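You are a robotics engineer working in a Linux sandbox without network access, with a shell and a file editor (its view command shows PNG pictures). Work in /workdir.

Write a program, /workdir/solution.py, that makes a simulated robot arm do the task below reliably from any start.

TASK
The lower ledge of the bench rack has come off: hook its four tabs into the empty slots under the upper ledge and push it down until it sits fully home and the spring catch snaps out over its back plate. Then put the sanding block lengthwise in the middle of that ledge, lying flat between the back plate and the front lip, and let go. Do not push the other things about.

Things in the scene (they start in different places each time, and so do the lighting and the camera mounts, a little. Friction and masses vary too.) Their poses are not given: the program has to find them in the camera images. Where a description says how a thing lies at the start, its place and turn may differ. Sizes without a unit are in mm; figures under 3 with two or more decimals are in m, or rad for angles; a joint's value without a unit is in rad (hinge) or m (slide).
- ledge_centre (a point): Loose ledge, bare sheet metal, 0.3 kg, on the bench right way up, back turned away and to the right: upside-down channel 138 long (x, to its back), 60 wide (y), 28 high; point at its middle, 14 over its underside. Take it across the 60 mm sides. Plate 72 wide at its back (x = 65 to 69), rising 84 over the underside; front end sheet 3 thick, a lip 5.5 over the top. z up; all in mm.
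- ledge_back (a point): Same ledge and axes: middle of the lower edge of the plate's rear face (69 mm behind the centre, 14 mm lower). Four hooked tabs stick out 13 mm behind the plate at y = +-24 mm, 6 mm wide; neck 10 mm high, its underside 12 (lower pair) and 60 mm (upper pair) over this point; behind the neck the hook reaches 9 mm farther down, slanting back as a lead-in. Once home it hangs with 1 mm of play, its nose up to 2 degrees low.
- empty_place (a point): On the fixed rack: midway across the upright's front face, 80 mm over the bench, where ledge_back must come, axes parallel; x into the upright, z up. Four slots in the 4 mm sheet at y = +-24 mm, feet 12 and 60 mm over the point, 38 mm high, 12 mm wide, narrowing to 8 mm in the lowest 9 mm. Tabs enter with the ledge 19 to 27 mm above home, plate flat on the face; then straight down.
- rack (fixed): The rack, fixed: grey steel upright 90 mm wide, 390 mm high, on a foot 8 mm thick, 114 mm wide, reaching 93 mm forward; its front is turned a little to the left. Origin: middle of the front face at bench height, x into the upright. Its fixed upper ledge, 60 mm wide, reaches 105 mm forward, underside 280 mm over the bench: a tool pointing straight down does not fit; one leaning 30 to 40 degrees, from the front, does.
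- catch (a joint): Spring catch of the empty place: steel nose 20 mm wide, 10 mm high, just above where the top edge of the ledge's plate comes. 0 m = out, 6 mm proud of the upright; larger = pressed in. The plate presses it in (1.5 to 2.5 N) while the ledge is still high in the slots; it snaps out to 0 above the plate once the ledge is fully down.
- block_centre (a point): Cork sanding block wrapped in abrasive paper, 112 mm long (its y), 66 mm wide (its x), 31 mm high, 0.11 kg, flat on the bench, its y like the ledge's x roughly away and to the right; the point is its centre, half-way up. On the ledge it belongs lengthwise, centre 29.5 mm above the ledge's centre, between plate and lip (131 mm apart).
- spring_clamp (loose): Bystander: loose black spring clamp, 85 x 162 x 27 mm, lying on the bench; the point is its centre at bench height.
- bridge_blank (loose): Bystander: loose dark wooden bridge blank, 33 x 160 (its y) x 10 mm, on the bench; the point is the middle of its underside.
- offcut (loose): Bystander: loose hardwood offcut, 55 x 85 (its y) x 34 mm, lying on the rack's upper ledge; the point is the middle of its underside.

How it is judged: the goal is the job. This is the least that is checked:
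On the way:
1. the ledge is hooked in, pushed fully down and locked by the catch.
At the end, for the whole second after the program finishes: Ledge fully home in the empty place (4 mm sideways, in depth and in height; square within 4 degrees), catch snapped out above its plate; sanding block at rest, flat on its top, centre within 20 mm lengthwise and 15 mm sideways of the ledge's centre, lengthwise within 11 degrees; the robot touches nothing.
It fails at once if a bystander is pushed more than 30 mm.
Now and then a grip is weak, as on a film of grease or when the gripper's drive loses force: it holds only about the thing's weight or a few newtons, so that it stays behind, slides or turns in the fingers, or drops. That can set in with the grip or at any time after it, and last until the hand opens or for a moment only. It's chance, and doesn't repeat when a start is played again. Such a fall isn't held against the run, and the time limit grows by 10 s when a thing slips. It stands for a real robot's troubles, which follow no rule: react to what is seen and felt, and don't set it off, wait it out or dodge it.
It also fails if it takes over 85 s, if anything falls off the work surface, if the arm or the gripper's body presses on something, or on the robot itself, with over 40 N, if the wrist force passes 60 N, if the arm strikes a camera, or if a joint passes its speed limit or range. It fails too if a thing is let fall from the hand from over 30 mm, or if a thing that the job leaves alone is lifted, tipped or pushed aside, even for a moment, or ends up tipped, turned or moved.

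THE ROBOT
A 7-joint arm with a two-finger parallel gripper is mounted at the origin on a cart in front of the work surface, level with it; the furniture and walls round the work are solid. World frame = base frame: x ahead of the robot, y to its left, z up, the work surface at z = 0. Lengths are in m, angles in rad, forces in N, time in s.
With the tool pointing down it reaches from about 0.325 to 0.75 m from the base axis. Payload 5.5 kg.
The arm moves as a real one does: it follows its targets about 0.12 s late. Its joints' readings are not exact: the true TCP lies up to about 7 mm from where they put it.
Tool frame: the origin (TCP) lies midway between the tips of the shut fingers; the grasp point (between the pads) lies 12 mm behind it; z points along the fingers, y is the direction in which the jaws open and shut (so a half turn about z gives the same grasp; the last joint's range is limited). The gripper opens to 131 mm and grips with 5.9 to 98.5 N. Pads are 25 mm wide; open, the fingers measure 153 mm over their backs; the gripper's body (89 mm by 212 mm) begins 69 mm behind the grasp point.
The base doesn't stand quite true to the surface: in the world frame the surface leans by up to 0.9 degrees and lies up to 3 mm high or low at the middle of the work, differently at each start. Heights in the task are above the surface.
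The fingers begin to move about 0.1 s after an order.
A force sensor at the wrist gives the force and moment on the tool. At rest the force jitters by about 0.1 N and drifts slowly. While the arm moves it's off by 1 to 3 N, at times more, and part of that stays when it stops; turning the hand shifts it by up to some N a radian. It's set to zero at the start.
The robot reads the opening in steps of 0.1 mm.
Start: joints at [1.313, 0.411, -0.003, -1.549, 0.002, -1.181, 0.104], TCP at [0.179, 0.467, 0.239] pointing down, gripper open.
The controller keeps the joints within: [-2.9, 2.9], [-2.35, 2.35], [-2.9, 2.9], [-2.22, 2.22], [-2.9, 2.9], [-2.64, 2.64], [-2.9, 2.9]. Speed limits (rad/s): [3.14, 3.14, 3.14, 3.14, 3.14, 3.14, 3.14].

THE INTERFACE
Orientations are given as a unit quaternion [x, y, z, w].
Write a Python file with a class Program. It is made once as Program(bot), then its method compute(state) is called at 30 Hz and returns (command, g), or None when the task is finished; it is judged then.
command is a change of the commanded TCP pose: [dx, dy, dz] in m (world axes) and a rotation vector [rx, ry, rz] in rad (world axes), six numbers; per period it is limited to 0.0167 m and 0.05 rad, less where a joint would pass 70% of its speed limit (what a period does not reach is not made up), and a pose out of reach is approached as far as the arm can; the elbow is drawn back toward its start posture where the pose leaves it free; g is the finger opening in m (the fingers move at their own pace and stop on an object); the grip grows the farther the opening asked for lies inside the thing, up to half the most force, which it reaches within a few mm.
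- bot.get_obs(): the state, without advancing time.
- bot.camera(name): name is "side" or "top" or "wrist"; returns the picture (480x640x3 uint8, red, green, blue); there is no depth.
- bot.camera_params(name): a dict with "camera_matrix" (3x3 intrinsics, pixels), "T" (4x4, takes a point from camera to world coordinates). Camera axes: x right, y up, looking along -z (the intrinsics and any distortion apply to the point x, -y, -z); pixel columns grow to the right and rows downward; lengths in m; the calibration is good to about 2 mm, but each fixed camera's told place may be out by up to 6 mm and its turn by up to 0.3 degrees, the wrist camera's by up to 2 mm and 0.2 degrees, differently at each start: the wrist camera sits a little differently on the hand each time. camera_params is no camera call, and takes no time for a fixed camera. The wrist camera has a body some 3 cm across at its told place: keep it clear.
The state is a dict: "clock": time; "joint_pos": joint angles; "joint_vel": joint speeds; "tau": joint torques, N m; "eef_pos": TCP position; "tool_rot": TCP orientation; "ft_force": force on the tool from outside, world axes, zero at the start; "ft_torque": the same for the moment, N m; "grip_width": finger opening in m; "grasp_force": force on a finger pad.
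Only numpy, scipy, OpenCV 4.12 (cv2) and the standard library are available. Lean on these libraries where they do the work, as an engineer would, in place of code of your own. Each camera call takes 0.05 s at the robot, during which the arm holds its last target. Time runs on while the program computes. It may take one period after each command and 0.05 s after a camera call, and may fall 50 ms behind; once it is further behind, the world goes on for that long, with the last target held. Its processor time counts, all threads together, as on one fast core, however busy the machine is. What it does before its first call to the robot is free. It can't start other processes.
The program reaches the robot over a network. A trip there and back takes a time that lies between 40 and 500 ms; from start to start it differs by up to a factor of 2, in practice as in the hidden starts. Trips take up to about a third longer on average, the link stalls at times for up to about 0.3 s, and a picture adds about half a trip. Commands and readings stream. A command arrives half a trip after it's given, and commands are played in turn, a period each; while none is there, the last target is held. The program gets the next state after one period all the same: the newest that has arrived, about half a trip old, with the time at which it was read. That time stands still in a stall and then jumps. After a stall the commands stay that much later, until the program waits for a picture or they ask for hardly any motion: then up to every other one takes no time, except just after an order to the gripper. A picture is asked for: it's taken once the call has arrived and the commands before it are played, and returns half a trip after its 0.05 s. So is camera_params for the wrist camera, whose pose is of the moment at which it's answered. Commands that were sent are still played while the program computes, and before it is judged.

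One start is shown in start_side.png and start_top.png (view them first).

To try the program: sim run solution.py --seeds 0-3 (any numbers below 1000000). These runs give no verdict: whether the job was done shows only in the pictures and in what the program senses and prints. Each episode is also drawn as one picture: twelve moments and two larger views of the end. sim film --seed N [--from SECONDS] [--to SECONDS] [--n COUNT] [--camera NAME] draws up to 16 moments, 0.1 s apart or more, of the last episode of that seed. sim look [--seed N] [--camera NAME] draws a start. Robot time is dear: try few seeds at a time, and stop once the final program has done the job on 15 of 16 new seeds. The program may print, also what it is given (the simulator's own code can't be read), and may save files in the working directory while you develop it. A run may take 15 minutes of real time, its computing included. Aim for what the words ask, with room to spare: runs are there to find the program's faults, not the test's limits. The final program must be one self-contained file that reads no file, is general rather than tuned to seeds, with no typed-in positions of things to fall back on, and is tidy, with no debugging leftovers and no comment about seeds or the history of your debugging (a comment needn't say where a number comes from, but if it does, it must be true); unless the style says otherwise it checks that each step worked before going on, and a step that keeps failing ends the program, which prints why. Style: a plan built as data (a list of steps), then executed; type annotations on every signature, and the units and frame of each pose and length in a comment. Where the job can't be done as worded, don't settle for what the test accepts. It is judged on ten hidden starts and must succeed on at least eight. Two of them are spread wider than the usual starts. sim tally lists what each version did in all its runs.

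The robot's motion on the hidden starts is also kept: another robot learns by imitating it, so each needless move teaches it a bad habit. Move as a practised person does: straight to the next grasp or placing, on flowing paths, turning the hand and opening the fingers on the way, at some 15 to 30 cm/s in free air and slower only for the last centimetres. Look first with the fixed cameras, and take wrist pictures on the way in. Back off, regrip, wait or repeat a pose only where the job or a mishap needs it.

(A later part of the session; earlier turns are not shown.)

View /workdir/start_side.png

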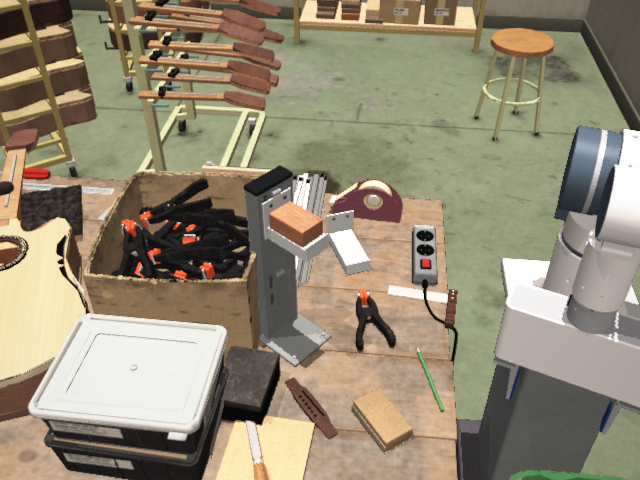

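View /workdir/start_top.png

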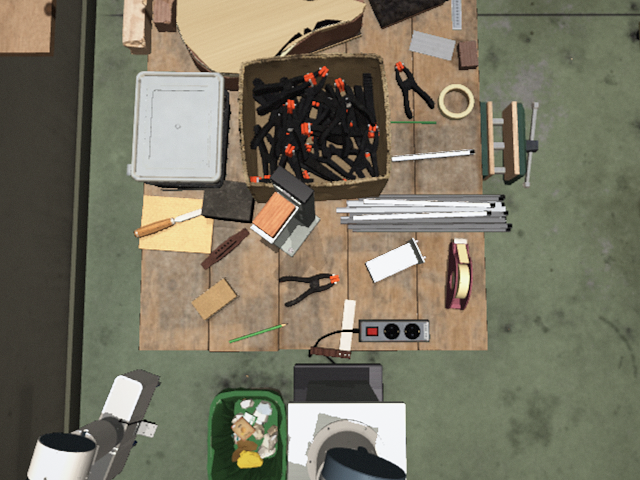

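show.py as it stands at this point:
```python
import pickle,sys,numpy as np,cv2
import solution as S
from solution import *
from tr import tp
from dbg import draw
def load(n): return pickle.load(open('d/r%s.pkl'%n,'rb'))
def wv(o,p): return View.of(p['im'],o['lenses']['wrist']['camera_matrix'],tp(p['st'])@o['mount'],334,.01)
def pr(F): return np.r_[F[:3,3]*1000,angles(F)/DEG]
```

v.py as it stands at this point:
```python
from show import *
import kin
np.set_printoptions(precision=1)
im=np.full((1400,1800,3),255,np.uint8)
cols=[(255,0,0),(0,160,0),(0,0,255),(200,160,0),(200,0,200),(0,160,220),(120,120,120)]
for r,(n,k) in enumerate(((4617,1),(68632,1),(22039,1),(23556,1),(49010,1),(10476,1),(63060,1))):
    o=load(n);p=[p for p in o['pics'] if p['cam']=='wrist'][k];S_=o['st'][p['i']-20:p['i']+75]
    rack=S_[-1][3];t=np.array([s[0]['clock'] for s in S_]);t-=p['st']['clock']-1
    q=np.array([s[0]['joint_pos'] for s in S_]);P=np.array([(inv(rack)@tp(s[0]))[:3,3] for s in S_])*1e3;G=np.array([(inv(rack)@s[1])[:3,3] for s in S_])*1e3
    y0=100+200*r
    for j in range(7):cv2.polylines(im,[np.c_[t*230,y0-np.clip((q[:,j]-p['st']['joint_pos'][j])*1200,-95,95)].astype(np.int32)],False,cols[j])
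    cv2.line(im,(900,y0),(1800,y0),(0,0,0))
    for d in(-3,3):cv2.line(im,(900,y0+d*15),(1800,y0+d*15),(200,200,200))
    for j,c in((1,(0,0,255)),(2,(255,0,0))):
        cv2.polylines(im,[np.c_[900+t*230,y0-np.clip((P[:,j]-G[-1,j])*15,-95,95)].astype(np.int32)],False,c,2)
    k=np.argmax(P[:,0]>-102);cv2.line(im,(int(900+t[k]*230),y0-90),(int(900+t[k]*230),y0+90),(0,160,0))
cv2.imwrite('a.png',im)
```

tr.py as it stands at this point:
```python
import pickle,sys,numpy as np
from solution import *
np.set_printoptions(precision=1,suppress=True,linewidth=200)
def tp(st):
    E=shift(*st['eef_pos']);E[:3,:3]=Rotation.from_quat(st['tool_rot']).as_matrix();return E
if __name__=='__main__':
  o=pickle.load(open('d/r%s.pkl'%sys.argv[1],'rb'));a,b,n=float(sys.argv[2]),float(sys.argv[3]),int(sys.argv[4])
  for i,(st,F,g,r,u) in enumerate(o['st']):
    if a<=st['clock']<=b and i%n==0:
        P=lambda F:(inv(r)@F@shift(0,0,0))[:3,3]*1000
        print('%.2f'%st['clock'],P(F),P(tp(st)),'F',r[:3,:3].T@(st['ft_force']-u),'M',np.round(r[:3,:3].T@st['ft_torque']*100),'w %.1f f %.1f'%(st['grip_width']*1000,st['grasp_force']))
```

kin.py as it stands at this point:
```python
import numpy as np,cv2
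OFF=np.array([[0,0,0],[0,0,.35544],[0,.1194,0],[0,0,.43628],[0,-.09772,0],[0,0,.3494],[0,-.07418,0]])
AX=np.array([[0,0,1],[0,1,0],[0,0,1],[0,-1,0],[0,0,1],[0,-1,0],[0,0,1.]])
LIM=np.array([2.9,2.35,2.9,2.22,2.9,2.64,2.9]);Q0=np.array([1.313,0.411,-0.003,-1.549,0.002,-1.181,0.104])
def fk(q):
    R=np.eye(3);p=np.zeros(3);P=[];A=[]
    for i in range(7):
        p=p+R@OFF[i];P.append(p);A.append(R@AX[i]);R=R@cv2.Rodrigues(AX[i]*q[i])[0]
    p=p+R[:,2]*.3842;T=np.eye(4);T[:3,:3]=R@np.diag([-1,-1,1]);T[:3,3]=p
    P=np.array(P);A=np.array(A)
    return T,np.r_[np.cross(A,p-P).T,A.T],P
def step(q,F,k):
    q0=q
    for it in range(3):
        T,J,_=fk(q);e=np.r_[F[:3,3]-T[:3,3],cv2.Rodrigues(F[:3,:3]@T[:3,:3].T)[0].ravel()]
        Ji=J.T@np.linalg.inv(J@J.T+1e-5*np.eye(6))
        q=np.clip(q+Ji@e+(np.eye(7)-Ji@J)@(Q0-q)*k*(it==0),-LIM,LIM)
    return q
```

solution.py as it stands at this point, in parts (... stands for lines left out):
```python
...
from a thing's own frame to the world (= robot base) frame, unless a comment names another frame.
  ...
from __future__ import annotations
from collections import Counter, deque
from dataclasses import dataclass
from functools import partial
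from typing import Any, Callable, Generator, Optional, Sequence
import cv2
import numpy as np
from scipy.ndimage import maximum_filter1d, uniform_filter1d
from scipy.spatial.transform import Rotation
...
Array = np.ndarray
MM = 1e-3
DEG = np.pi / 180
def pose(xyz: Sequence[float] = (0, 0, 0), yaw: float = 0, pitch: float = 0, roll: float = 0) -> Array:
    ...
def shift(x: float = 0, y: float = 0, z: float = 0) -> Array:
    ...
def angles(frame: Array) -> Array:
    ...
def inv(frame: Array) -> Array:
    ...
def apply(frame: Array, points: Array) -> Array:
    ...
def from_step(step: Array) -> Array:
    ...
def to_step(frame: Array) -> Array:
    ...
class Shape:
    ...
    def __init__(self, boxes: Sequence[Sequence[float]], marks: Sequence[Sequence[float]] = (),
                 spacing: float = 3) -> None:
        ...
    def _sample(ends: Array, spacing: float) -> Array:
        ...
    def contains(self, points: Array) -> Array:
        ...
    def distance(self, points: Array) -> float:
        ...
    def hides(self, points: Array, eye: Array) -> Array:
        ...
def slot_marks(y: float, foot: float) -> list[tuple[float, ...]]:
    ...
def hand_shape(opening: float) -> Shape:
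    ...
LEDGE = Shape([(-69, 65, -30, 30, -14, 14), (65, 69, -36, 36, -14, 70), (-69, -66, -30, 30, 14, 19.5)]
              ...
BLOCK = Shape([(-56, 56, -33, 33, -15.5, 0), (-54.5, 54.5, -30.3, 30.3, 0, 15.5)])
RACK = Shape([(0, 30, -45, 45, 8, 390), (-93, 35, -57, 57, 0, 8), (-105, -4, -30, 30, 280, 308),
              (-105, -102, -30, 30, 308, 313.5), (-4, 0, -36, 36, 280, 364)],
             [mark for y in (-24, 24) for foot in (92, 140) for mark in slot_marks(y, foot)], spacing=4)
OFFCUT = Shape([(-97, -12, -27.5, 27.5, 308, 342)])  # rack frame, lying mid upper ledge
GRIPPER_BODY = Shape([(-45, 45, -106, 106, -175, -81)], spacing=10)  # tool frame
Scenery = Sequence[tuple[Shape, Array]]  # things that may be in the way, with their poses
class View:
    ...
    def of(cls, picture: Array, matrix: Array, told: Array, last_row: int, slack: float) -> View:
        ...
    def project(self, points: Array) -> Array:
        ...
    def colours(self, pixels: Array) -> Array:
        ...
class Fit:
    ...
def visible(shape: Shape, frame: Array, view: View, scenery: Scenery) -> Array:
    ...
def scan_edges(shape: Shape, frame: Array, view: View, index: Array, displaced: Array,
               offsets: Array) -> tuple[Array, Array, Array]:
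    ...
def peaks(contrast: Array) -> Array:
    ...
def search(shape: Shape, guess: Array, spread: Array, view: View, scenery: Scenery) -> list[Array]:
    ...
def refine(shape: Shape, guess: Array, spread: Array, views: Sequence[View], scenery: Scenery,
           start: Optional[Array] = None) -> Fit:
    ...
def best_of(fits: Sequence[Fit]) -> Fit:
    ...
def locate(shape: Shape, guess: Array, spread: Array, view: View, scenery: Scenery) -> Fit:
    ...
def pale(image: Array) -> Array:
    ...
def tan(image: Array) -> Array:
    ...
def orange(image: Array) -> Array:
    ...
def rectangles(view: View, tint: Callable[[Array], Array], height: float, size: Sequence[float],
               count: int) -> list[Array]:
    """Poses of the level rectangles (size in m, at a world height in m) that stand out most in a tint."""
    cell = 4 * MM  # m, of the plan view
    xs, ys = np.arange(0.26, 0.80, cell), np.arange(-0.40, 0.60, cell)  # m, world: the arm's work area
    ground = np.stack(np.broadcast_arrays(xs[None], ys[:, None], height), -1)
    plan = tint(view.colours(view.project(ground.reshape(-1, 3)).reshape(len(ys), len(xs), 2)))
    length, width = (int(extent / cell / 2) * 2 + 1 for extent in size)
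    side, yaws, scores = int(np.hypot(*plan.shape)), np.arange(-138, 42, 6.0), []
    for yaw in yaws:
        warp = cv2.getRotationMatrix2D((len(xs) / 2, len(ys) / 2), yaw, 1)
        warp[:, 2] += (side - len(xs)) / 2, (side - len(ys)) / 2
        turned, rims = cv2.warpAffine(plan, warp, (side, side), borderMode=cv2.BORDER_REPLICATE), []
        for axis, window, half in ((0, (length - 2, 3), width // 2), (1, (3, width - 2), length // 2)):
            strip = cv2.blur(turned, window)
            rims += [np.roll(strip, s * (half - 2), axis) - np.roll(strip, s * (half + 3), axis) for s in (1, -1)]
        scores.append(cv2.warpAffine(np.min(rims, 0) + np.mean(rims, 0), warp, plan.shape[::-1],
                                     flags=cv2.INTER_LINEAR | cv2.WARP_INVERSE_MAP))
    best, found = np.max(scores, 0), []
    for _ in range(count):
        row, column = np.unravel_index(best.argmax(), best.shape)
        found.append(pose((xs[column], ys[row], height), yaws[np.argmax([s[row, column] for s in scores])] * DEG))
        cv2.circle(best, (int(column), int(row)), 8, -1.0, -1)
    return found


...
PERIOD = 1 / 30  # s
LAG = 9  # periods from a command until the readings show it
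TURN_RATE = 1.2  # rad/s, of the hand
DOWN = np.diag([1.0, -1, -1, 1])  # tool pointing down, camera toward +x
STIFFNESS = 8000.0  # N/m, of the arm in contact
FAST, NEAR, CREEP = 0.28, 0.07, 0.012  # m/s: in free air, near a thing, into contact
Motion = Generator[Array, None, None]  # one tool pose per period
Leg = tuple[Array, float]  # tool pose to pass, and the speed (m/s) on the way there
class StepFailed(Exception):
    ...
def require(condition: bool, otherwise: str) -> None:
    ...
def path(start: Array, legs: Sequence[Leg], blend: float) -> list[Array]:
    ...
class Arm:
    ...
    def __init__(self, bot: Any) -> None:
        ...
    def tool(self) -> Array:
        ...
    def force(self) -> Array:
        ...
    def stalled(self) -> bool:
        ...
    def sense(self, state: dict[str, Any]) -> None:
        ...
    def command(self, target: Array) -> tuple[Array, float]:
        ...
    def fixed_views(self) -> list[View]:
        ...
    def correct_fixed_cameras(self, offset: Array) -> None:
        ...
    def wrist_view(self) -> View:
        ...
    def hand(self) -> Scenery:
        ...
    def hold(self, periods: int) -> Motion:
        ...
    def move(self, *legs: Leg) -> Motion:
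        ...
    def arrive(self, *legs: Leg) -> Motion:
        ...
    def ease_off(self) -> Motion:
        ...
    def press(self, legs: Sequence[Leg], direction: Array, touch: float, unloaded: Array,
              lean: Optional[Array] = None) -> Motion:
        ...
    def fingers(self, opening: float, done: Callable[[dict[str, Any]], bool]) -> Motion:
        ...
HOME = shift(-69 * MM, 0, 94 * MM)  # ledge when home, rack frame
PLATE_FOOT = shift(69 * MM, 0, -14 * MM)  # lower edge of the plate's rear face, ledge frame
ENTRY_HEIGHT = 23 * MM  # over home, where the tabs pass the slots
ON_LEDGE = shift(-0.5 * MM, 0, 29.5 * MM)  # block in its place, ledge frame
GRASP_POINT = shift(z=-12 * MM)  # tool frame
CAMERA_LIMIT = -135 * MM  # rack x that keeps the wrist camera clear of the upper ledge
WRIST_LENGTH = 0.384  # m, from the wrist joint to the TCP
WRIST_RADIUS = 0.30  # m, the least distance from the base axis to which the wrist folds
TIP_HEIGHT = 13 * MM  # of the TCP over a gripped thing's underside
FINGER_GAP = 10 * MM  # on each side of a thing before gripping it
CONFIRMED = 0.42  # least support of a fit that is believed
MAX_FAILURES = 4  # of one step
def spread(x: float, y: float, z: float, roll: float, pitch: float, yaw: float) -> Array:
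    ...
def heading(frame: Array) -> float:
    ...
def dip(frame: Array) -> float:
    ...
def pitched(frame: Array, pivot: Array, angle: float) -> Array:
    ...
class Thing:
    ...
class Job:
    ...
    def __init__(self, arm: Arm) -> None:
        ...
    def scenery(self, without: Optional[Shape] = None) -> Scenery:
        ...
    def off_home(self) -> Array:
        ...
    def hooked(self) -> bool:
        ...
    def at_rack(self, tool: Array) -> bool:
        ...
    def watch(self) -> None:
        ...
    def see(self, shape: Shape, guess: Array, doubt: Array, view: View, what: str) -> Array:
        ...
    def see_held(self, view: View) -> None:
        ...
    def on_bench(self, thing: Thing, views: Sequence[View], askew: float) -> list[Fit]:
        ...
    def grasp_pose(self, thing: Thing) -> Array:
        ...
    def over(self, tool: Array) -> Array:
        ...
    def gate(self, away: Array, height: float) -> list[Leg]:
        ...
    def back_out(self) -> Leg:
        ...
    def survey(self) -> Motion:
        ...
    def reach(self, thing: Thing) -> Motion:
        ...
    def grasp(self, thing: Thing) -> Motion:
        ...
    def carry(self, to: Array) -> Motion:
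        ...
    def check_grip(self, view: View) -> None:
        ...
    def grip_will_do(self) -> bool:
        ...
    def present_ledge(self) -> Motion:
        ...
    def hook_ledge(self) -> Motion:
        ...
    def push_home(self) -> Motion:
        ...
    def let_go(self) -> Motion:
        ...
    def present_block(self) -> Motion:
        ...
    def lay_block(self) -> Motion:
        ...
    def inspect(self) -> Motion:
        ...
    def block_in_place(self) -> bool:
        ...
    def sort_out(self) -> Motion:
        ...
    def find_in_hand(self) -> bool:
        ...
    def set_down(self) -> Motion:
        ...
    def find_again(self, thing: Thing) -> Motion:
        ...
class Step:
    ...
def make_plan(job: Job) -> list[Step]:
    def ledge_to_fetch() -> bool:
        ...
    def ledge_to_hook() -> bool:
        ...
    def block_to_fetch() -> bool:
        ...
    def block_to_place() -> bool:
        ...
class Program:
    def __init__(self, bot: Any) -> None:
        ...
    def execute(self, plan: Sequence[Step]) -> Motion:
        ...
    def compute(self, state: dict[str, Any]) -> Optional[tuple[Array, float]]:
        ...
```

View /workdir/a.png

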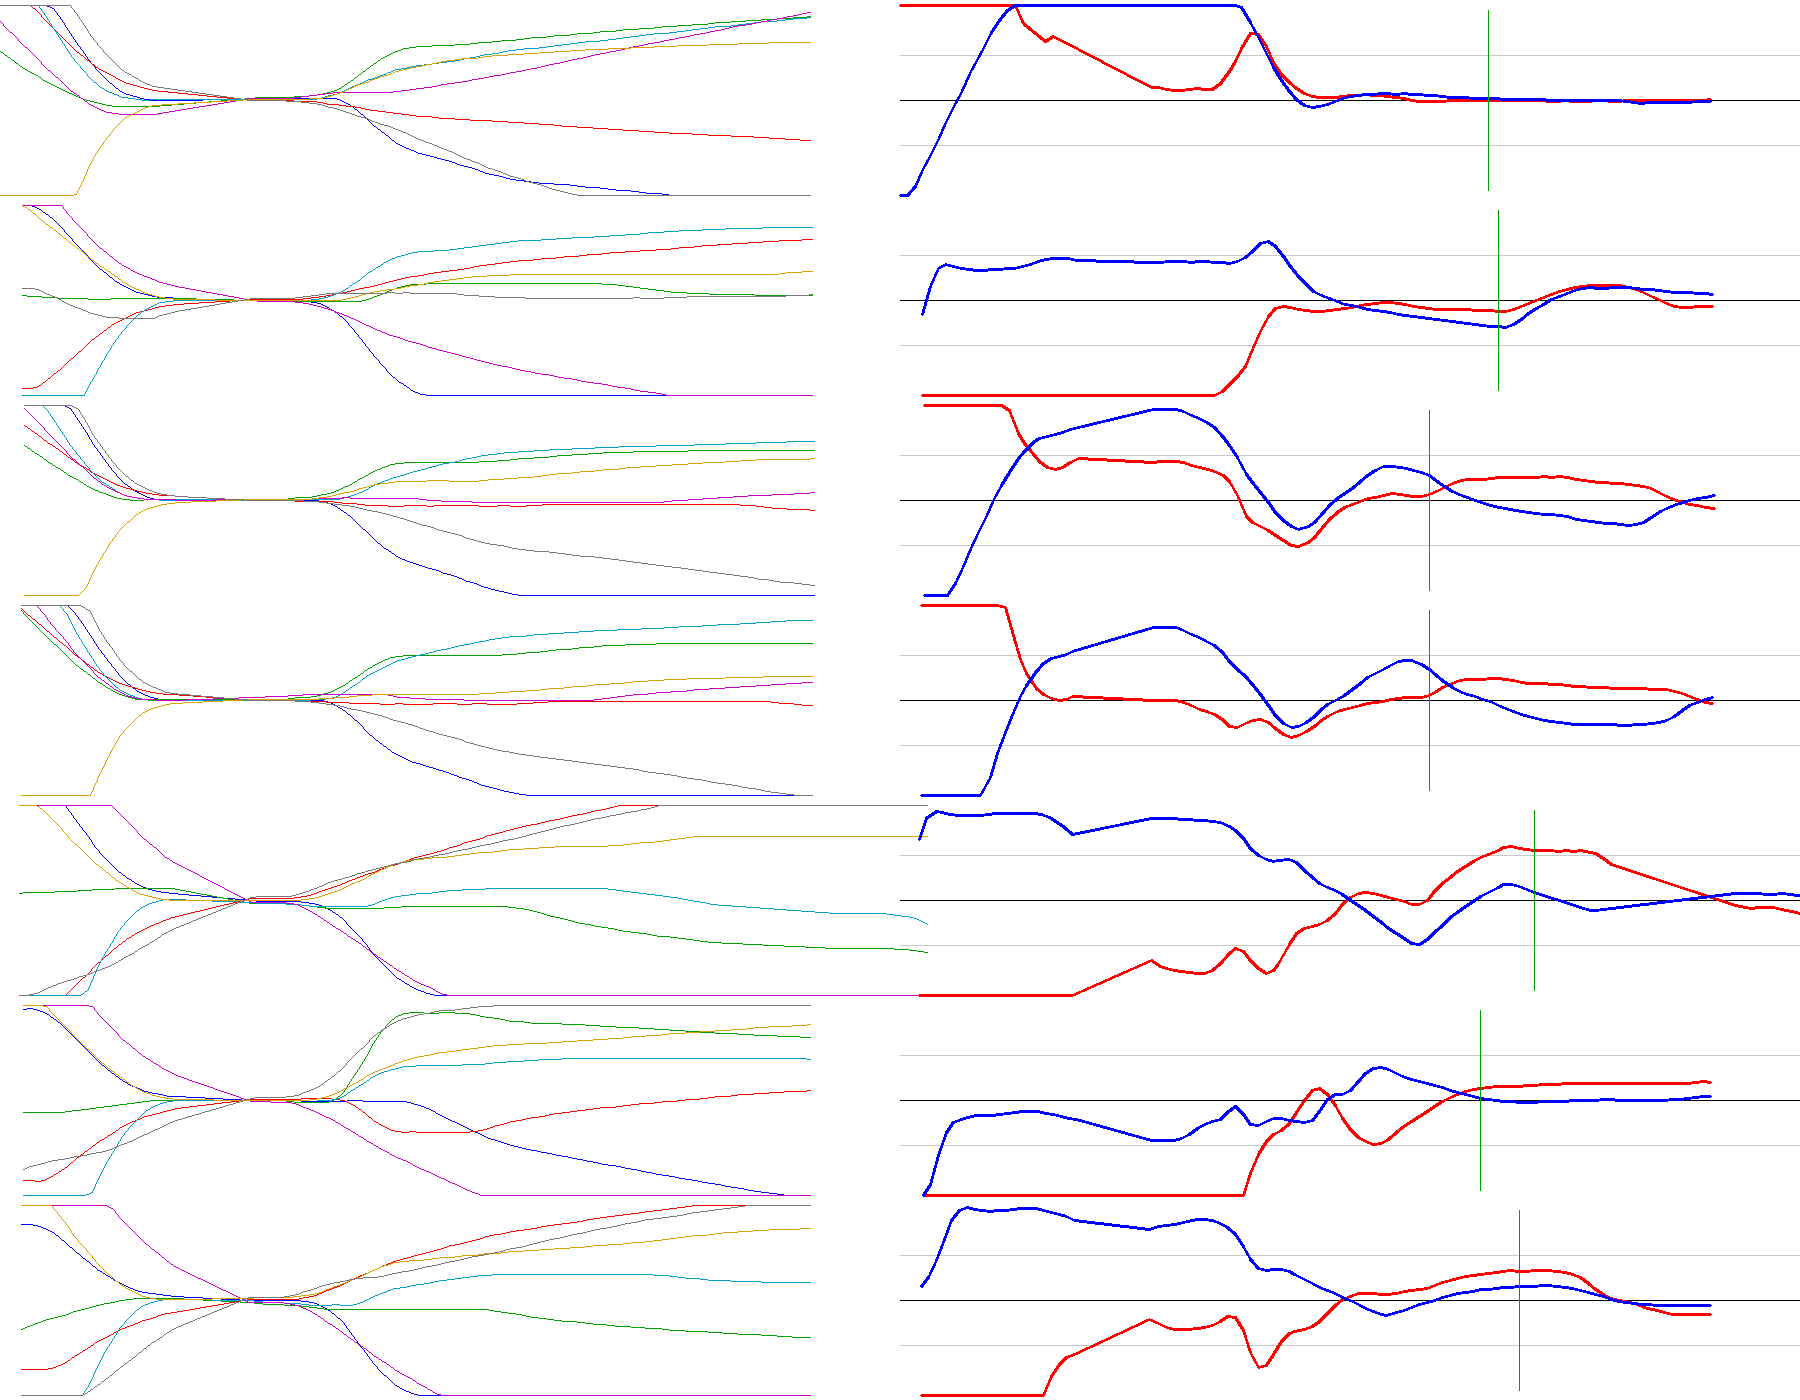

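```bash
cd /workdir; cat > v.py <<'E'
from show import *
import kin
np.set_printoptions(precision=3)
A=[];B=[];A2=[]
for n in (4617,68632,22039,23556,49010,10476,63060):
    o=load(n);q=np.array([s[0]['joint_pos'] for s in o['st']]);t=np.array([s[0]['clock'] for s in o['st']])
    for i in range(0,len(q)-12,6):
        if t[i+12]-t[i]>.42 or t[i+12]-t[i]<.38 or t[i]-t[max(i-8,0)]>.3: continue
        m=q[i+6];nv=np.linalg.svd(kin.fk(m)[1])[2][-1];A.append(nv*(kin.Q0-m));B.append(nv@(q[i+12]-q[i])/12)
A=np.array(A);B=np.array(B);c=np.linalg.lstsq(A,B,rcond=None)[0];print(c,B.std(),(B-A@c).std())
E
python3 v.py; cat > v2.py <<'E'
from show import *
for n in (4617,68632,22039,23556,49010,10476,63060):
    o=load(n);F=np.array([np.linalg.norm(s[0]['ft_force']) for s in o['st']]);print(n,[('%.1f'%o['st'][i][0]['clock'],round(F[i])) for i in range(len(F)) if F[i]>10 and F[i]==F[max(0,i-15):i+15].max()])
E
python3 v2.py;python3 tr.py 49010 15 18.2 3
```

```text
[-0.002  0.026  0.013  0.008  0.019  0.025  0.   ] 0.0033327168284840395 0.0005576356767274393
4617 [('11.0', 16), ('12.3', 15), ('23.6', 23)]
68632 [('11.5', 19), ('21.0', 14)]
22039 [('10.6', 15), ('12.9', 18), ('17.4', 17), ('22.2', 29)]
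23556 [('10.2', 17), ('13.2', 14), ('21.8', 13)]
49010 [('10.9', 21), ('16.4', 16), ('18.7', 41)]
10476 [('10.9', 13), ('13.2', 18), ('20.5', 14)]
63060 [('11.2', 13), ('13.3', 18), ('20.7', 12)]
15.05 [-91.6   0.5 115.4] [-94.8  -1.  114.7] F [-2.1  0.5 -0.4] M [  5. 153.   9.] w 59.9 f 49.0
15.15 [-91.    0.5 115.4] [-94.2  -1.2 114.7] F [-1.9  0.4 -0.2] M [  3. 156.   8.] w 59.9 f 49.0
15.26 [-90.4   0.5 115.4] [-93.6  -1.2 114.7] F [-2.   0.6 -0.1] M [  5. 157.  10.] w 59.9 f 49.0
15.35 [-89.8   0.5 115.4] [-93.   -1.3 114.6] F [-2.4  0.6 -0.1] M [  5. 158.  10.] w 59.9 f 49.0
15.45 [-89.2   0.5 115.4] [-92.4  -1.5 114.5] F [-2.4  0.2 -0.2] M [  1. 159.   7.] w 59.9 f 49.0
15.56 [-88.6   0.5 115.4] [-91.6  -0.5 114.8] F [-2.2 -0.1 -0.4] M [ -5. 166.  -7.] w 59.9 f 49.0
15.66 [-88.    0.5 115.4] [-91.2   0.4 115.1] F [-4.  -0.4 -0.8] M [-10. 193.  -7.] w 59.9 f 49.0
15.75 [-87.4   0.5 115.4] [-91.    0.8 115.1] F [-5.8 -0.8 -1.1] M [-14. 224.  -9.] w 59.9 f 49.0
15.86 [-89.    0.5 115.3] [-90.8   1.3 115. ] F [-8.  -1.2 -1.1] M [-21. 259. -11.] w 59.9 f 49.0
15.95 [-89.    0.5 114.1] [-90.7   1.4 114.9] F [-11.5  -1.9   0.5] M [-33. 301. -15.] w 59.9 f 49.0
16.05 [-89.    0.5 111.4] [-90.7   1.6 114.7] F [-12.9  -1.9  -0.1] M [-38. 331. -13.] w 59.9 f 49.0
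16.16 [-89.    0.5 108.4] [-90.7   1.9 114.9] F [-11.5  -1.4  -2.1] M [-28. 330.  -1.] w 59.9 f 49.0
16.25 [-89.    0.5 105.8] [-90.7   2.1 114.9] F [-12.3  -1.7  -1.4] M [-32. 340.   1.] w 59.9 f 49.0
16.35 [-89.    0.5 104.1] [-90.8   2.8 114.9] F [-13.7  -2.6  -0.6] M [-48. 355. -17.] w 59.9 f 49.0
16.45 [-89.    0.5 102.9] [-90.7   4.3 113.8] F [-14.6  -0.9   3. ] M [-32. 323.  -0.] w 59.9 f 49.0
16.55 [-89.    0.5 101.7] [-90.7   4.2 110.9] F [-12.   -0.7   1.8] M [-12. 285.  19.] w 59.9 f 49.0
16.65 [-89.    0.5 100.5] [-90.7   4.2 108.7] F [-10.    0.6   1.1] M [  6. 256.  33.] w 59.9 f 49.1
16.75 [-89.    0.5  99.3] [-90.7   3.8 107.4] F [-5.8  0.9  1. ] M [  8. 188.  27.] w 59.9 f 49.0
16.85 [-89.    0.5  98.1] [-91.    2.9 105.8] F [-4.   0.3  0.3] M [  2. 168.  14.] w 59.9 f 49.0
16.95 [-89.    0.5  96.9] [-91.7   1.6 103.4] F [-2.1  0.7  0.5] M [  1. 147.   7.] w 59.9 f 49.0
17.05 [-89.    0.5  95.7] [-92.5  -0.  100.4] F [-2.3  1.6  0.1] M [ 25. 150.  36.] w 59.9 f 49.0
17.15 [-89.    0.5  94.5] [-92.3  -0.3  99.3] F [-2.3  3.6 -0.1] M [ 52. 155.  72.] w 59.9 f 49.1
17.25 [-89.    0.5  93.3] [-92.2  -0.4  98.3] F [-2.3  5.   0.6] M [ 83. 145. 111.] w 59.9 f 49.1
17.35 [-89.    0.5  92.1] [-92.1  -0.5  97.1] F [-2.6  5.7  1. ] M [103. 135. 124.] w 59.9 f 49.1
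17.46 [-89.    0.5  90.9] [-91.6  -0.5  96. ] F [0.3 5.9 0.3] M [111. 102. 138.] w 59.9 f 49.1
17.55 [-89.    0.5  89.7] [-91.5  -0.5  95.1] F [0.5 5.4 1.3] M [ 99.  84. 120.] w 59.9 f 49.1
17.60 [-89.    0.5  88.5] [-91.5  -0.5  94.4] F [-0.9  5.4  1.7] M [113.  95. 131.] w 59.9 f 49.1
17.75 [-89.    0.5  88.1] [-91.2  -0.3  93. ] F [-1.4  5.3  5.2] M [117.  19. 120.] w 59.9 f 49.1
17.86 [-89.    0.5  86.9] [-91.   -0.3  92.2] F [-0.9  5.3  7.6] M [128. -40. 120.] w 59.9 f 49.1
17.96 [-89.    0.5  86.3] [-90.9  -0.2  91.8] F [-1.1  5.2  9.5] M [125. -56. 113.] w 59.9 f 49.1
18.05 [-89.    0.5  86.2] [-90.9   0.1  91.3] F [-5.6  5.7 13.9] M [126. -29.  96.] w 59.9 f 49.1
18.15 [-89.    0.5  87.7] [-90.9   0.2  90.9] F [-11.7   3.9  22. ] M [ 97. -20.  79.] w 59.9 f 49.1
```

```bash
cd /workdir; python3 tr.py 49010 17.9 19.1 1; python3 tr.py 22039 21.2 22.6 2; python3 tr.py 23556 11.8 13.4 2
```

```text
17.92 [-89.    0.5  86.4] [-91.   -0.2  92. ] F [-0.9  4.8  8.3] M [123. -46. 115.] w 59.9 f 49.1
17.96 [-89.    0.5  86.3] [-90.9  -0.2  91.8] F [-1.1  5.2  9.5] M [125. -56. 113.] w 59.9 f 49.1
17.99 [-89.    0.5  86.2] [-90.9  -0.1  91.6] F [-2.7  5.6 10.6] M [127. -42. 107.] w 59.9 f 49.1
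18.02 [-89.    0.5  86.2] [-90.9   0.   91.4] F [-3.5  5.7 11.8] M [128. -43. 100.] w 59.9 f 49.1
18.05 [-89.    0.5  86.2] [-90.9   0.1  91.3] F [-5.6  5.7 13.9] M [126. -29.  96.] w 59.9 f 49.1
18.08 [-89.    0.5  87.7] [-90.9   0.1  91.2] F [-7.9  5.2 16.5] M [118. -15.  89.] w 59.9 f 49.1
18.12 [-89.    0.5  87.7] [-90.9   0.1  91. ] F [-10.4   4.4  19.7] M [111. -13.  79.] w 59.9 f 49.1
18.15 [-89.    0.5  87.7] [-90.9   0.2  90.9] F [-11.7   3.9  22. ] M [ 97. -20.  79.] w 59.9 f 49.1
18.19 [-90.1  -0.8  87.5] [-90.1  -1.   87.8] F [-16.6   2.9  27.2] M [89.  3. 64.] w 59.9 f 49.1
18.57 [-90.1  -0.8  87.5] [-90.1  -0.8  87.5] F [-25.1  -1.7  34.8] M [ 8. 67. 11.] w 59.9 f 49.1
18.60 [-90.1  -0.8  87.5] [-90.1  -0.9  87.5] F [-25.1  -1.7  34.9] M [ 8. 68. 11.] w 59.9 f 49.1
18.63 [-90.1  -0.8  87.5] [-90.1  -0.8  87.5] F [-25.1  -1.7  34.7] M [ 9. 70. 11.] w 59.9 f 49.1
18.67 [-90.1  -0.8  87.5] [-90.1  -0.9  87.5] F [-25.2  -1.6  34.8] M [ 8. 68. 11.] w 59.9 f 49.1
18.71 [-90.1  -0.8  87.5] [-90.1  -0.8  87.5] F [-25.1  -1.7  34.8] M [ 8. 69. 11.] w 59.9 f 49.1
18.73 [-90.1  -0.8  87.5] [-90.1  -0.8  87.5] F [-25.1  -1.7  34.7] M [ 8. 68. 11.] w 59.9 f 49.1
18.77 [-90.1  -0.8  87.5] [-90.1  -0.9  87.5] F [-25.   -1.7  34.7] M [ 8. 67. 10.] w 59.9 f 49.1
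18.80 [-90.1  -0.8  87.6] [-90.   -1.7  86.5] F [-0.4  2.5  4.2] M [14. 71. 14.] w 62.6 f 0.0
18.83 [-90.2  -0.8  87.7] [-89.4  -4.5  84.9] F [ 1.  -0.7  1. ] M [-11.  76.  -7.] w 67.8 f 0.0
18.87 [-90.5  -0.8  88.1] [-89.   -5.3  85.1] F [ 0.7 -2.5  1.6] M [-23.  73. -15.] w 73.6 f 0.0
18.90 [-91.   -0.9  88.8] [-89.3  -3.4  86.2] F [0.8 0.5 4.4] M [ 4. 56.  2.] w 76.9 f 0.0
18.93 [-91.8  -0.9  90. ] [-90.1  -2.   86.3] F [-0.8  2.2  4.5] M [21. 66. 14.] w 78.4 f 0.0
18.97 [-93.1  -0.9  91.8] [-90.5  -2.8  85.3] F [-1.   0.7  2.6] M [ 4. 82.  2.] w 79.3 f 0.0
19.00 [-94.8  -0.9  94.3] [-90.1  -4.   84.9] F [-0.4 -0.9  2.1] M [-7. 80. -5.] w 79.6 f 0.0
19.03 [-97.   -0.9  97.4] [-89.4  -4.4  85.5] F [ 1.2 -1.3  3.4] M [-7. 61. -6.] w 79.8 f 0.0
19.07 [-99.6  -1.  101.1] [-89.6  -3.8  86. ] F [ 0.4 -0.5  4.5] M [-2. 59. -2.] w 82.3 f 0.0
19.10 [-102.5   -1.   105.3] [-90.1  -3.3  85.7] F [-0.4 -0.1  3.8] M [ 3. 71.  3.] w 83.8 f 0.0
21.21 [-92.3   1.3 114.7] [-90.2   2.3 122.9] F [-0.2 -0.4 -1.3] M [-4. 87.  5.] w 64.2 f 48.7
21.27 [-92.3   1.3 113.9] [-89.    2.8 120.7] F [ 0.1 -0.1 -0.8] M [-6. 84.  5.] w 64.2 f 48.7
21.33 [-92.3   1.3 113.1] [-87.9   3.  119.7] F [ 0.4 -0.4 -0.7] M [-8. 81.  4.] w 64.2 f 48.7
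21.40 [-92.3   1.3 112.3] [-87.1   3.4 118.9] F [ 0.5 -0.6 -0.3] M [-8. 80.  3.] w 64.2 f 48.7
21.47 [-92.3   1.3 111.5] [-87.    4.3 118.2] F [ 0.4 -0.5 -0.3] M [-7. 81.  3.] w 64.2 f 48.7
21.53 [-92.2   1.3 110.7] [-87.3   5.4 117.5] F [ 0.1 -0.  -0.2] M [-2. 80.  6.] w 64.2 f 48.7
21.60 [-92.2   1.3 109.9] [-87.7   5.1 116.5] F [ 0.5 -0.6 -0.4] M [-5. 81.  6.] w 64.2 f 48.7
21.67 [-92.2   1.3 109.1] [-87.9   4.1 115.2] F [ 0.2 -0.4 -0.6] M [-6. 81.  3.] w 64.2 f 48.7
21.73 [-92.2   1.3 108.4] [-88.2   3.4 114.2] F [ 0.2 -0.6 -0.1] M [-7. 82.  3.] w 64.2 f 48.7
21.80 [-92.2   1.3 107.8] [-88.4   3.2 113.5] F [0.5 0.1 1.7] M [ 8. 29. 11.] w 64.2 f 48.7
21.87 [-92.2   1.3 110.3] [-88.4   3.  113. ] F [0.2 0.3 3.9] M [23. -3. 22.] w 64.2 f 48.7
21.93 [-92.2   1.3 110.3] [-88.5   2.8 112.6] F [-1.6  1.2  9.1] M [ 51. -52.  34.] w 64.2 f 48.7
22.00 [-92.2   1.3 110.3] [-88.3   2.7 112.4] F [-3.3  1.2 14.3] M [  69. -100.   35.] w 64.2 f 48.7
22.07 [-92.2   1.3 110.3] [-88.1   2.6 112.3] F [-4.1  1.3 17.9] M [  83. -133.   40.] w 64.2 f 48.7
22.13 [-92.2   1.3 110.3] [-88.    2.5 112.1] F [-5.5  1.2 22.4] M [  91. -173.   40.] w 64.2 f 48.7
22.20 [-92.2   1.3 110.3] [-87.9   2.5 111.9] F [-6.5  1.3 26.6] M [ 100. -210.   41.] w 64.2 f 48.7
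22.27 [-92.2   1.3 110.3] [-87.9   2.4 111.9] F [-2.9  2.1 25.2] M [ 116. -259.   43.] w 64.2 f 48.6
22.33 [-92.2   1.3 110.3] [-89.    1.  110.5] F [-1.8 -0.1  0.1] M [ 2. 75. 10.] w 66.8 f 0.0
22.40 [-92.4   1.3 110.5] [-91.3  -1.1 107.4] F [-0.9 -0.7 -1.9] M [-6. 85.  3.] w 78.4 f 0.0
22.47 [-93.1   1.3 111.6] [-91.9  -0.5 107.8] F [-0.2 -0.3 -0.1] M [-4. 69.  5.] w 84.1 f 0.0
22.53 [-95.3   1.3 114.6] [-91.9  -0.4 108.7] F [ 0.1 -0.7  0.3] M [-8. 66.  1.] w 85.6 f 0.0
22.60 [-99.3   1.3 120.1] [-92.3   0.1 109.6] F [ 0.1 -0.4  0.1] M [-5. 66.  4.] w 85.9 f 0.0
11.82 [-88.8  -0.4  85.3] [-90.6  -1.   90.5] F [ 0.4  3.3 -1.1] M [ 42. 146.  78.] w 60.1 f 48.9
11.90 [-88.8  -0.4  84.5] [-90.6  -1.2  90. ] F [ 1.5  4.7 -0.2] M [ 60.  98. 107.] w 60.1 f 49.0
11.93 [-88.8  -0.4  83.7] [-90.6  -1.2  89.9] F [ 2.4  4.9 -0. ] M [ 65.  86. 114.] w 60.1 f 49.0
12.03 [-88.8  -0.4  83.3] [-90.6  -1.2  89.9] F [3.7 5.9 0.3] M [ 81.  54. 141.] w 60.1 f 49.0
12.10 [-88.8  -0.4  82.8] [-90.6  -1.1  89.8] F [3.9 6.2 0.7] M [ 84.  49. 148.] w 60.1 f 49.0
12.17 [-88.8  -0.4  82.6] [-90.5  -1.2  89.4] F [4.  6.7 2. ] M [ 95.  19. 156.] w 60.1 f 49.0
12.22 [-88.8  -0.4  82.5] [-90.3  -1.3  88.9] F [4.1 7.  3.4] M [105. -12. 162.] w 60.1 f 49.0
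12.30 [-88.8  -0.4  82.5] [-90.   -1.4  88.2] F [4.2 7.4 5.2] M [117. -54. 170.] w 60.1 f 49.0
12.37 [-88.8  -0.4  82.5] [-89.8  -1.4  87.6] F [2.2 8.  8.3] M [128. -76. 170.] w 60.1 f 49.0
12.43 [-88.8  -0.4  82.8] [-89.7  -1.2  87.1] F [ 0.   8.3 12.2] M [143. -94. 160.] w 60.1 f 48.9
12.50 [-88.   -0.9  86.2] [-88.1  -1.8  87.5] F [-2.   8.1 14.8] M [138. -93. 140.] w 60.1 f 48.8
13.10 [-88.   -0.9  86.2] [-88.   -0.9  86.2] F [-5.4  6.2 15.2] M [ 78. -32.  65.] w 60.0 f 48.8
13.17 [-88.   -0.9  86.2] [-88.   -0.9  86.2] F [-5.3  6.3 15.3] M [ 78. -32.  64.] w 60.0 f 48.8
13.23 [-88.   -0.9  86.2] [-88.   -0.9  86.2] F [-5.3  6.3 15.2] M [ 77. -36.  63.] w 60.0 f 48.8
13.30 [-88.   -0.9  86.2] [-88.1  -2.7  85.2] F [0.1 1.6 4.5] M [32. 51. 22.] w 65.1 f 0.8
13.37 [-88.4  -0.9  86.7] [-87.8  -4.3  84.4] F [ 0.5 -0.6  3.1] M [-7. 69. -4.] w 75.6 f 0.0
```

```bash
cd /workdir; sed -i 's/@(Q0-q)\*k\*(it==0)/@((Q0-q)*np.array([0,.026,.013,.008,.019,.025,0]))*(it==0)/' kin.py; cat > fr.py <<'E'
import sys,numpy as np,kin,collections
from solution import *
rng=np.random.default_rng(0);U=rng.uniform
G=pose((-.022,0,-.001),0,-35*DEG)@DOWN
cases=[]
for k in range(40):
    rack=pose((U(.63,.67),U(.12,.17),0),U(-40,-22)*DEG)
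    A=(U(.49,.55),U(-.17,-.06),U(-70,-44)) if k%2 else (U(.39,.5),U(.28,.42),U(-70,-44))
    g=pose((*A[:2],.014),A[2]*DEG)@G;q=kin.Q0
    P=path(kin.fk(q)[0],[(pose((.44,.16,.155),-.4,-.42)@DOWN,.28)]*(k%2)+[(shift(z=.07)@g,.28),(g,.1)],.45)
    for F in P+P[-1:]*15:q=kin.step(q,F,0)
    cases.append((rack,g,q,rng.normal(size=2)*.003,U(.7,1.3),rng.integers(4,8),rng.normal()*.02))
def run(c,runin,look,gaps,K,smith):
    rack,g,qc,dyz,fr,D,dp=c;d=np.array([.0033]*4+[.003]*3)*fr
    at=lambda gap,y=0,z=0,p=0:rack@shift(-gap*MM,y,.023+z)@HOME@pose(pitch=p)@G
    legs=[(shift(z=.07)@g,.28)]
    if (inv(rack)@g)[1,3]<-.12: legs+=[(rack@pose((-.17-runin*MM,-.11,.116),-.2,-35*DEG)@DOWN,.28)]
    if runin: legs+=[(at(look+runin),.25)]
    legs+=[(at(look),.15)]
    P=path(g,legs,.45);qf=qc.copy();q=qc.copy();hist=collections.deque([q]*(D+1),maxlen=D+1)
    def tick(F,upd=True):
        nonlocal qc,qf,q
        if upd:qc=kin.step(qc,F,0)
        qf=qf+.22*(qc-qf);q=np.clip(q,qf-d,qf+d);hist.append(q);return kin.fk(hist[0])[0]
    for F in P+P[-1:]*6:tick(F)
    for _ in range(9):T=tick(F,False)
    C=F;goal=at(0,*dyz,dp);dirn=rack[:3,0];ac=np.eye(3)-np.outer(dirn,dirn)
    ts=path(T,[(at(x,*dyz,dp),v) for x,v in gaps],.3);prev=T;sent=collections.deque([T[:3,3]]*LAG,maxlen=LAG);pend=collections.deque([np.zeros(3)]*LAG,maxlen=LAG);err=[]
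    for F in ts+ts[-1:]*9:
        n=K*(ac@(sent[0]-T[:3,3])-smith*sum(pend));pend.append(n);sent.append(F[:3,3])
        C=C.copy();C[:3,3]+=F[:3,3]-prev[:3,3]+n;C[:3,:3]=F[:3,:3]@prev[:3,:3].T@C[:3,:3];prev=F
        T=tick(C);e=(inv(rack)@kin.fk(q)[0]@inv(G)@PLATE_FOOT-inv(rack)@goal@inv(G)@PLATE_FOOT)[:3,3]*1e3
        if e[0]>-12.5:return e[1:]
V={'now':(0,56,((32,.1),(17,.03),(3,.012)),.06,0),
'const22':(0,56,((36,.07),(9,.022),(3,.012)),.06,0),
'const22 smith':(0,56,((36,.07),(9,.022),(3,.012)),.2,1),
'const22 smith.7':(0,56,((36,.07),(9,.022),(3,.012)),.15,.7),
'const22 runin':(25,56,((36,.07),(9,.022),(3,.012)),.06,0),
'const22 runin smith':(25,56,((36,.07),(9,.022),(3,.012)),.2,1),
'now smith':(0,56,((32,.1),(17,.03),(3,.012)),.2,1),
'const30 smith':(0,56,((44,.06),(9,.03),(3,.012)),.2,1),
}
for name in list(V)[int(sys.argv[1])::4]:
    E=np.abs([run(c,*V[name]) for c in cases]);print('%-22s'%name,'rms',np.sqrt((E**2).mean(0)).round(2),'max',E.max(0).round(2))
E
for i in 0 1 2 3; do OMP_NUM_THREADS=1 python3 fr.py $i & done; wait
```

```text
Traceback (most recent call last):
Traceback (most recent call last):
  File "/workdir/fr.py", line 44, in <module>
    E=np.abs([run(c,*V[name]) for c in cases]);print('%-22s'%name,'rms',np.sqrt((E**2).mean(0)).round(2),'max',E.max(0).round(2))
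              ~~~^^^^^^^^^^^^
  File "/workdir/fr.py", line 20, in run
    P=path(g,legs,.45);qf=qc.copy();q=qc.copy();hist=collections.deque([q]*(D+1),maxlen=D+1)
                                                     ~~~~~~~~~~~~~~~~~^^^^^^^^^^^^^^^^^^^^^^
TypeError: an integer is required
  File "/workdir/fr.py", line 44, in <module>
    E=np.abs([run(c,*V[name]) for c in cases]);print('%-22s'%name,'rms',np.sqrt((E**2).mean(0)).round(2),'max',E.max(0).round(2))
              ~~~^^^^^^^^^^^^
  File "/workdir/fr.py", line 20, in run
    P=path(g,legs,.45);qf=qc.copy();q=qc.copy();hist=collections.deque([q]*(D+1),maxlen=D+1)
                                                     ~~~~~~~~~~~~~~~~~^^^^^^^^^^^^^^^^^^^^^^
TypeError: an integer is required
Traceback (most recent call last):
  File "/workdir/fr.py", line 44, in <module>
    E=np.abs([run(c,*V[name]) for c in cases]);print('%-22s'%name,'rms',np.sqrt((E**2).mean(0)).round(2),'max',E.max(0).round(2))
              ~~~^^^^^^^^^^^^
  File "/workdir/fr.py", line 20, in run
    P=path(g,legs,.45);qf=qc.copy();q=qc.copy();hist=collections.deque([q]*(D+1),maxlen=D+1)
                                                     ~~~~~~~~~~~~~~~~~^^^^^^^^^^^^^^^^^^^^^^
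TypeError: an integer is required
Traceback (most recent call last):
  File "/workdir/fr.py", line 44, in <module>
    E=np.abs([run(c,*V[name]) for c in cases]);print('%-22s'%name,'rms',np.sqrt((E**2).mean(0)).round(2),'max',E.max(0).round(2))
              ~~~^^^^^^^^^^^^
  File "/workdir/fr.py", line 20, in run
    P=path(g,legs,.45);qf=qc.copy();q=qc.copy();hist=collections.deque([q]*(D+1),maxlen=D+1)
                                                     ~~~~~~~~~~~~~~~~~^^^^^^^^^^^^^^^^^^^^^^
TypeError: an integer is required
```

```bash
cd /workdir; sed -i 's/rng.integers(4,8)/int(rng.integers(4,8))/' fr.py; for i in 0 1 2 3; do OMP_NUM_THREADS=1 python3 fr.py $i & done; wait
```

```text
now                    rms [0.98 1.3 ] max [2.52 4.04]
const22 runin          rms [1.01 1.1 ] max [4.11 3.9 ]
const22 smith          rms [1.08 0.69] max [4.52 2.04]
now smith              rms [1.11 0.93] max [4.41 3.09]
const22                rms [1.17 0.99] max [4.53 2.57]
const22 runin smith    rms [1.05 0.71] max [4.9  1.98]
const22 smith.7        rms [1.16 0.65] max [4.69 2.04]
const30 smith          rms [1.22 0.87] max [4.58 2.33]
```

```bash
cd /workdir; python3 - <<'E'
s=open('fr.py').read()
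i=s.index("V={");j=s.index("for name in")
s=s[:i]+'''V={'now':(0,56,((32,.1),(17,.03),(3,.012)),.06,0),
'now.09':(0,56,((32,.1),(17,.03),(3,.012)),.09,0),
'12 from 24 smith':(0,56,((24,.09),(3,.012)),.2,1),
'12 from 28 smith':(0,56,((28,.09),(3,.012)),.2,1),
'12 from 28 smith.35':(0,56,((28,.09),(3,.012)),.35,1),
'16 from 30 smith':(0,56,((30,.09),(3,.016)),.25,.9),
'12 from 24':(0,56,((24,.09),(3,.012)),.07,0),
'12 from 28':(0,56,((28,.09),(3,.012)),.07,0),
'fast to 17 smith':(0,56,((18,.06),(3,.012)),.2,1),
'fast to 17':(0,56,((18,.06),(3,.012)),.04,0),
'fast to 15':(0,56,((15,.045),(3,.012)),.06,0),
'fast to 15 smith':(0,56,((15,.045),(3,.012)),.2,1),
}
'''+s[j:].replace("E.max(0).round(2))","np.sort(E[:,0])[-5:].round(1),np.sort(E[:,1])[-3:].round(1))").replace("range(40)","range(80)")
open('fr.py','w').write(s.replace("range(40)","range(80)"))
E
for i in 0 1 2 3; do OMP_NUM_THREADS=1 python3 fr.py $i & done; wait
```

```text
now.09                 rms [1.41 1.45] max [2.6 3.  3.3 3.5 4.1] [3.6 4.4 4.5]
16 from 30 smith       rms [1.11 0.71] max [2.  3.  3.3 4.3 4.5] [1.9 2.3 2.4]
fast to 17             rms [1.23 1.06] max [2.3 2.5 2.6 3.  3.7] [3.3 3.4 3.4]
12 from 24 smith       rms [1.23 0.84] max [3.  3.1 3.4 3.5 4.3] [2.1 2.3 2.7]
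12 from 24             rms [1.16 1.07] max [2.1 2.3 2.7 3.1 3.3] [2.9 2.9 3.7]
fast to 15             rms [0.74 0.99] max [1.6 1.6 1.8 2.1 2.4] [3.5 3.9 3.9]
now                    rms [1.1  1.43] max [2.2 2.4 2.4 2.5 3. ] [4.  4.  4.2]
12 from 28 smith.35    rms [1.04 0.53] max [2.7 2.7 2.9 3.3 3.6] [1.2 1.3 1.6]
fast to 17 smith       rms [0.84 1.02] max [1.7 1.8 1.8 1.9 2.1] [3.4 3.8 3.8]
12 from 28 smith       rms [1.14 0.6 ] max [2.6 2.7 2.7 3.4 4.4] [1.5 1.6 1.8]
12 from 28             rms [1.42 0.88] max [3.9 4.1 4.4 4.6 4.9] [2.2 2.3 2.9]
fast to 15 smith       rms [0.87 0.78] max [2.  2.1 2.2 2.4 2.7] [2.7 2.8 3.1]
```

```bash
cd /workdir; cat > v.py <<'E'
from show import *
import glob
np.set_printoptions(precision=2,linewidth=200)
D=[]
for f in sorted(glob.glob('d/p*.pkl')):
    o=pickle.load(open(f,'rb'));D.append([View.of(o[c],o[c+'_p']['camera_matrix'],o[c+'_p']['T'],476,2) for c in('top','side')])
import re,inspect
src=inspect.getsource(rectangles).replace("found.append(pose(","SC.append(best[row,column]);found.append(pose(");SC=[];exec(src)
for w in (0,.5,1,1.5):
  for vi in (0,1):
    tint=lambda im:im[...,1]-im[...,2]-w*(im[...,0]-im[...,1]);out=[]
    for V in D:
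        SC.clear();c=rectangles(V[vi],tint,.031,(.112,.066),6)
        fits=[refine(BLOCK,t@shift(z=-.0155),spread(10,10,3,.6,.6,10),V,[]).support*(t[0,3]<.6) for t in c];k=int(np.argmax(fits))
        out.append('%d:%.2f'%(k,SC[k]/max(SC[:k]+SC[k+1:]))+('!' if fits[k]<.5 else ''))
    print(w,vi,*out)
for n in (37720,4617,68632,22039,23556,49010,10476,63060):
    o=load(n);S_=o['st'];M=np.array([tp(s[0])[:3,1]@s[0]['ft_torque'] for s in S_]);z=np.array([s[0]['eef_pos'][2] for s in S_])
    i=next(i for i,s in enumerate(S_) if s[2]<.05);m=M[i-1]-M[i:i+70];k=np.argmax(z[i:i+70]>z[i]+.02)
    print(n,np.round(m[k:k+30]*100).astype(int),'end %.2f'%m[-1])
E
OMP_NUM_THREADS=1 python3 v.py
```

```text
0 0 1:0.66 1:0.50 1:0.50 1:0.60 5:0.50 1:0.74 1:0.54 1:0.67 1:0.49 1:0.62 1:0.68 1:0.68
0 1 1:0.96 0:1.02! 0:1.23! 1:0.74 3:0.73! 0:1.30 1:0.75 0:1.01 2:0.88 0:1.12 0:1.16 1:0.94
0.5 0 0:1.20 1:0.95 0:1.00 0:1.04 2:0.91 0:1.31 0:1.14 1:0.95 1:1.00 0:1.14 0:1.19 0:1.23
0.5 1 2:0.57 4:0.57! 5:0.66! 2:0.45 3:0.73! 1:0.81 4:0.45 2:0.76 2:0.58 3:0.90 2:0.79 2:0.60
1 0 0:1.04! 3:0.79! 0:1.20! 0:1.22! 0:1.19! 4:0.76 0:1.01! 0:1.27! 0:1.12! 5:0.73 0:1.12! 0:1.19!
1 1 0:1.25! 5:0.54! 5:0.52! 0:1.52! 0:1.11! 0:1.36! 0:1.32! 3:0.60 4:0.53! 1:0.99! 1:0.95! 0:1.10!
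1.5 0 1:0.92! 0:1.07! 0:1.09! 0:1.12! 0:1.19! 0:1.15! 1:0.92! 0:1.29! 0:1.03! 0:1.02! 1:0.99! 2:0.82!
1.5 1 0:1.08! 1:0.75! 1:0.62! 0:1.28! 0:1.04! 0:1.08! 4:0.59! 3:0.70! 0:1.43! 4:0.59! 1:0.85! 3:0.79!
37720 [75 71 62 59 56 79 69 70 70 61 57 60 63 64 64 63 65 63 63 63 63 63 63 64 63 63 61 60 58 68] end 0.58
4617 [53 48 43 40 38 55 48 49 54 46 42 40 42 42 41 42 42 42 43 42 42 42 43 43 42 42 43 42 42 41] end 0.32
68632 [63 45 36 29 24 25 28 36 41 41 47 53 57 57 57 55 54 53 55 58 62 60 60 62 67 85 82 74 45 32] end 0.51
22039 [62 61 56 53 48 63 56 56 66 62 55 51 50 51 52 53 53 55 55 52 53 53 52 52 54 54 54 53 52 54] end 0.42
23556 [71 63 63 59 58 74 72 69 72 63 58 58 60 60 59 60 61 60 61 60 59 57 53 52 48 47 46 46 46 46] end 0.62
49010 [53 43 39 31 21 22 35 42 44 47 68 68 52 51 57 65 61 59 58 59 59 58 60 59 57 57 57 57 64 66] end 0.58
10476 [51 40 35 29 31 23 21 30 41 44 44 51 60 57 53 54 53 53 54 57 59 59 64 67 72 79 72 48 35 52] end 0.49
63060 [57 50 41 35 32 32 33 39 40 38 58 80 64 51 58 59 57 58 61 62 63 64 66 67 73 73 69 81 66 59] end 0.57
```

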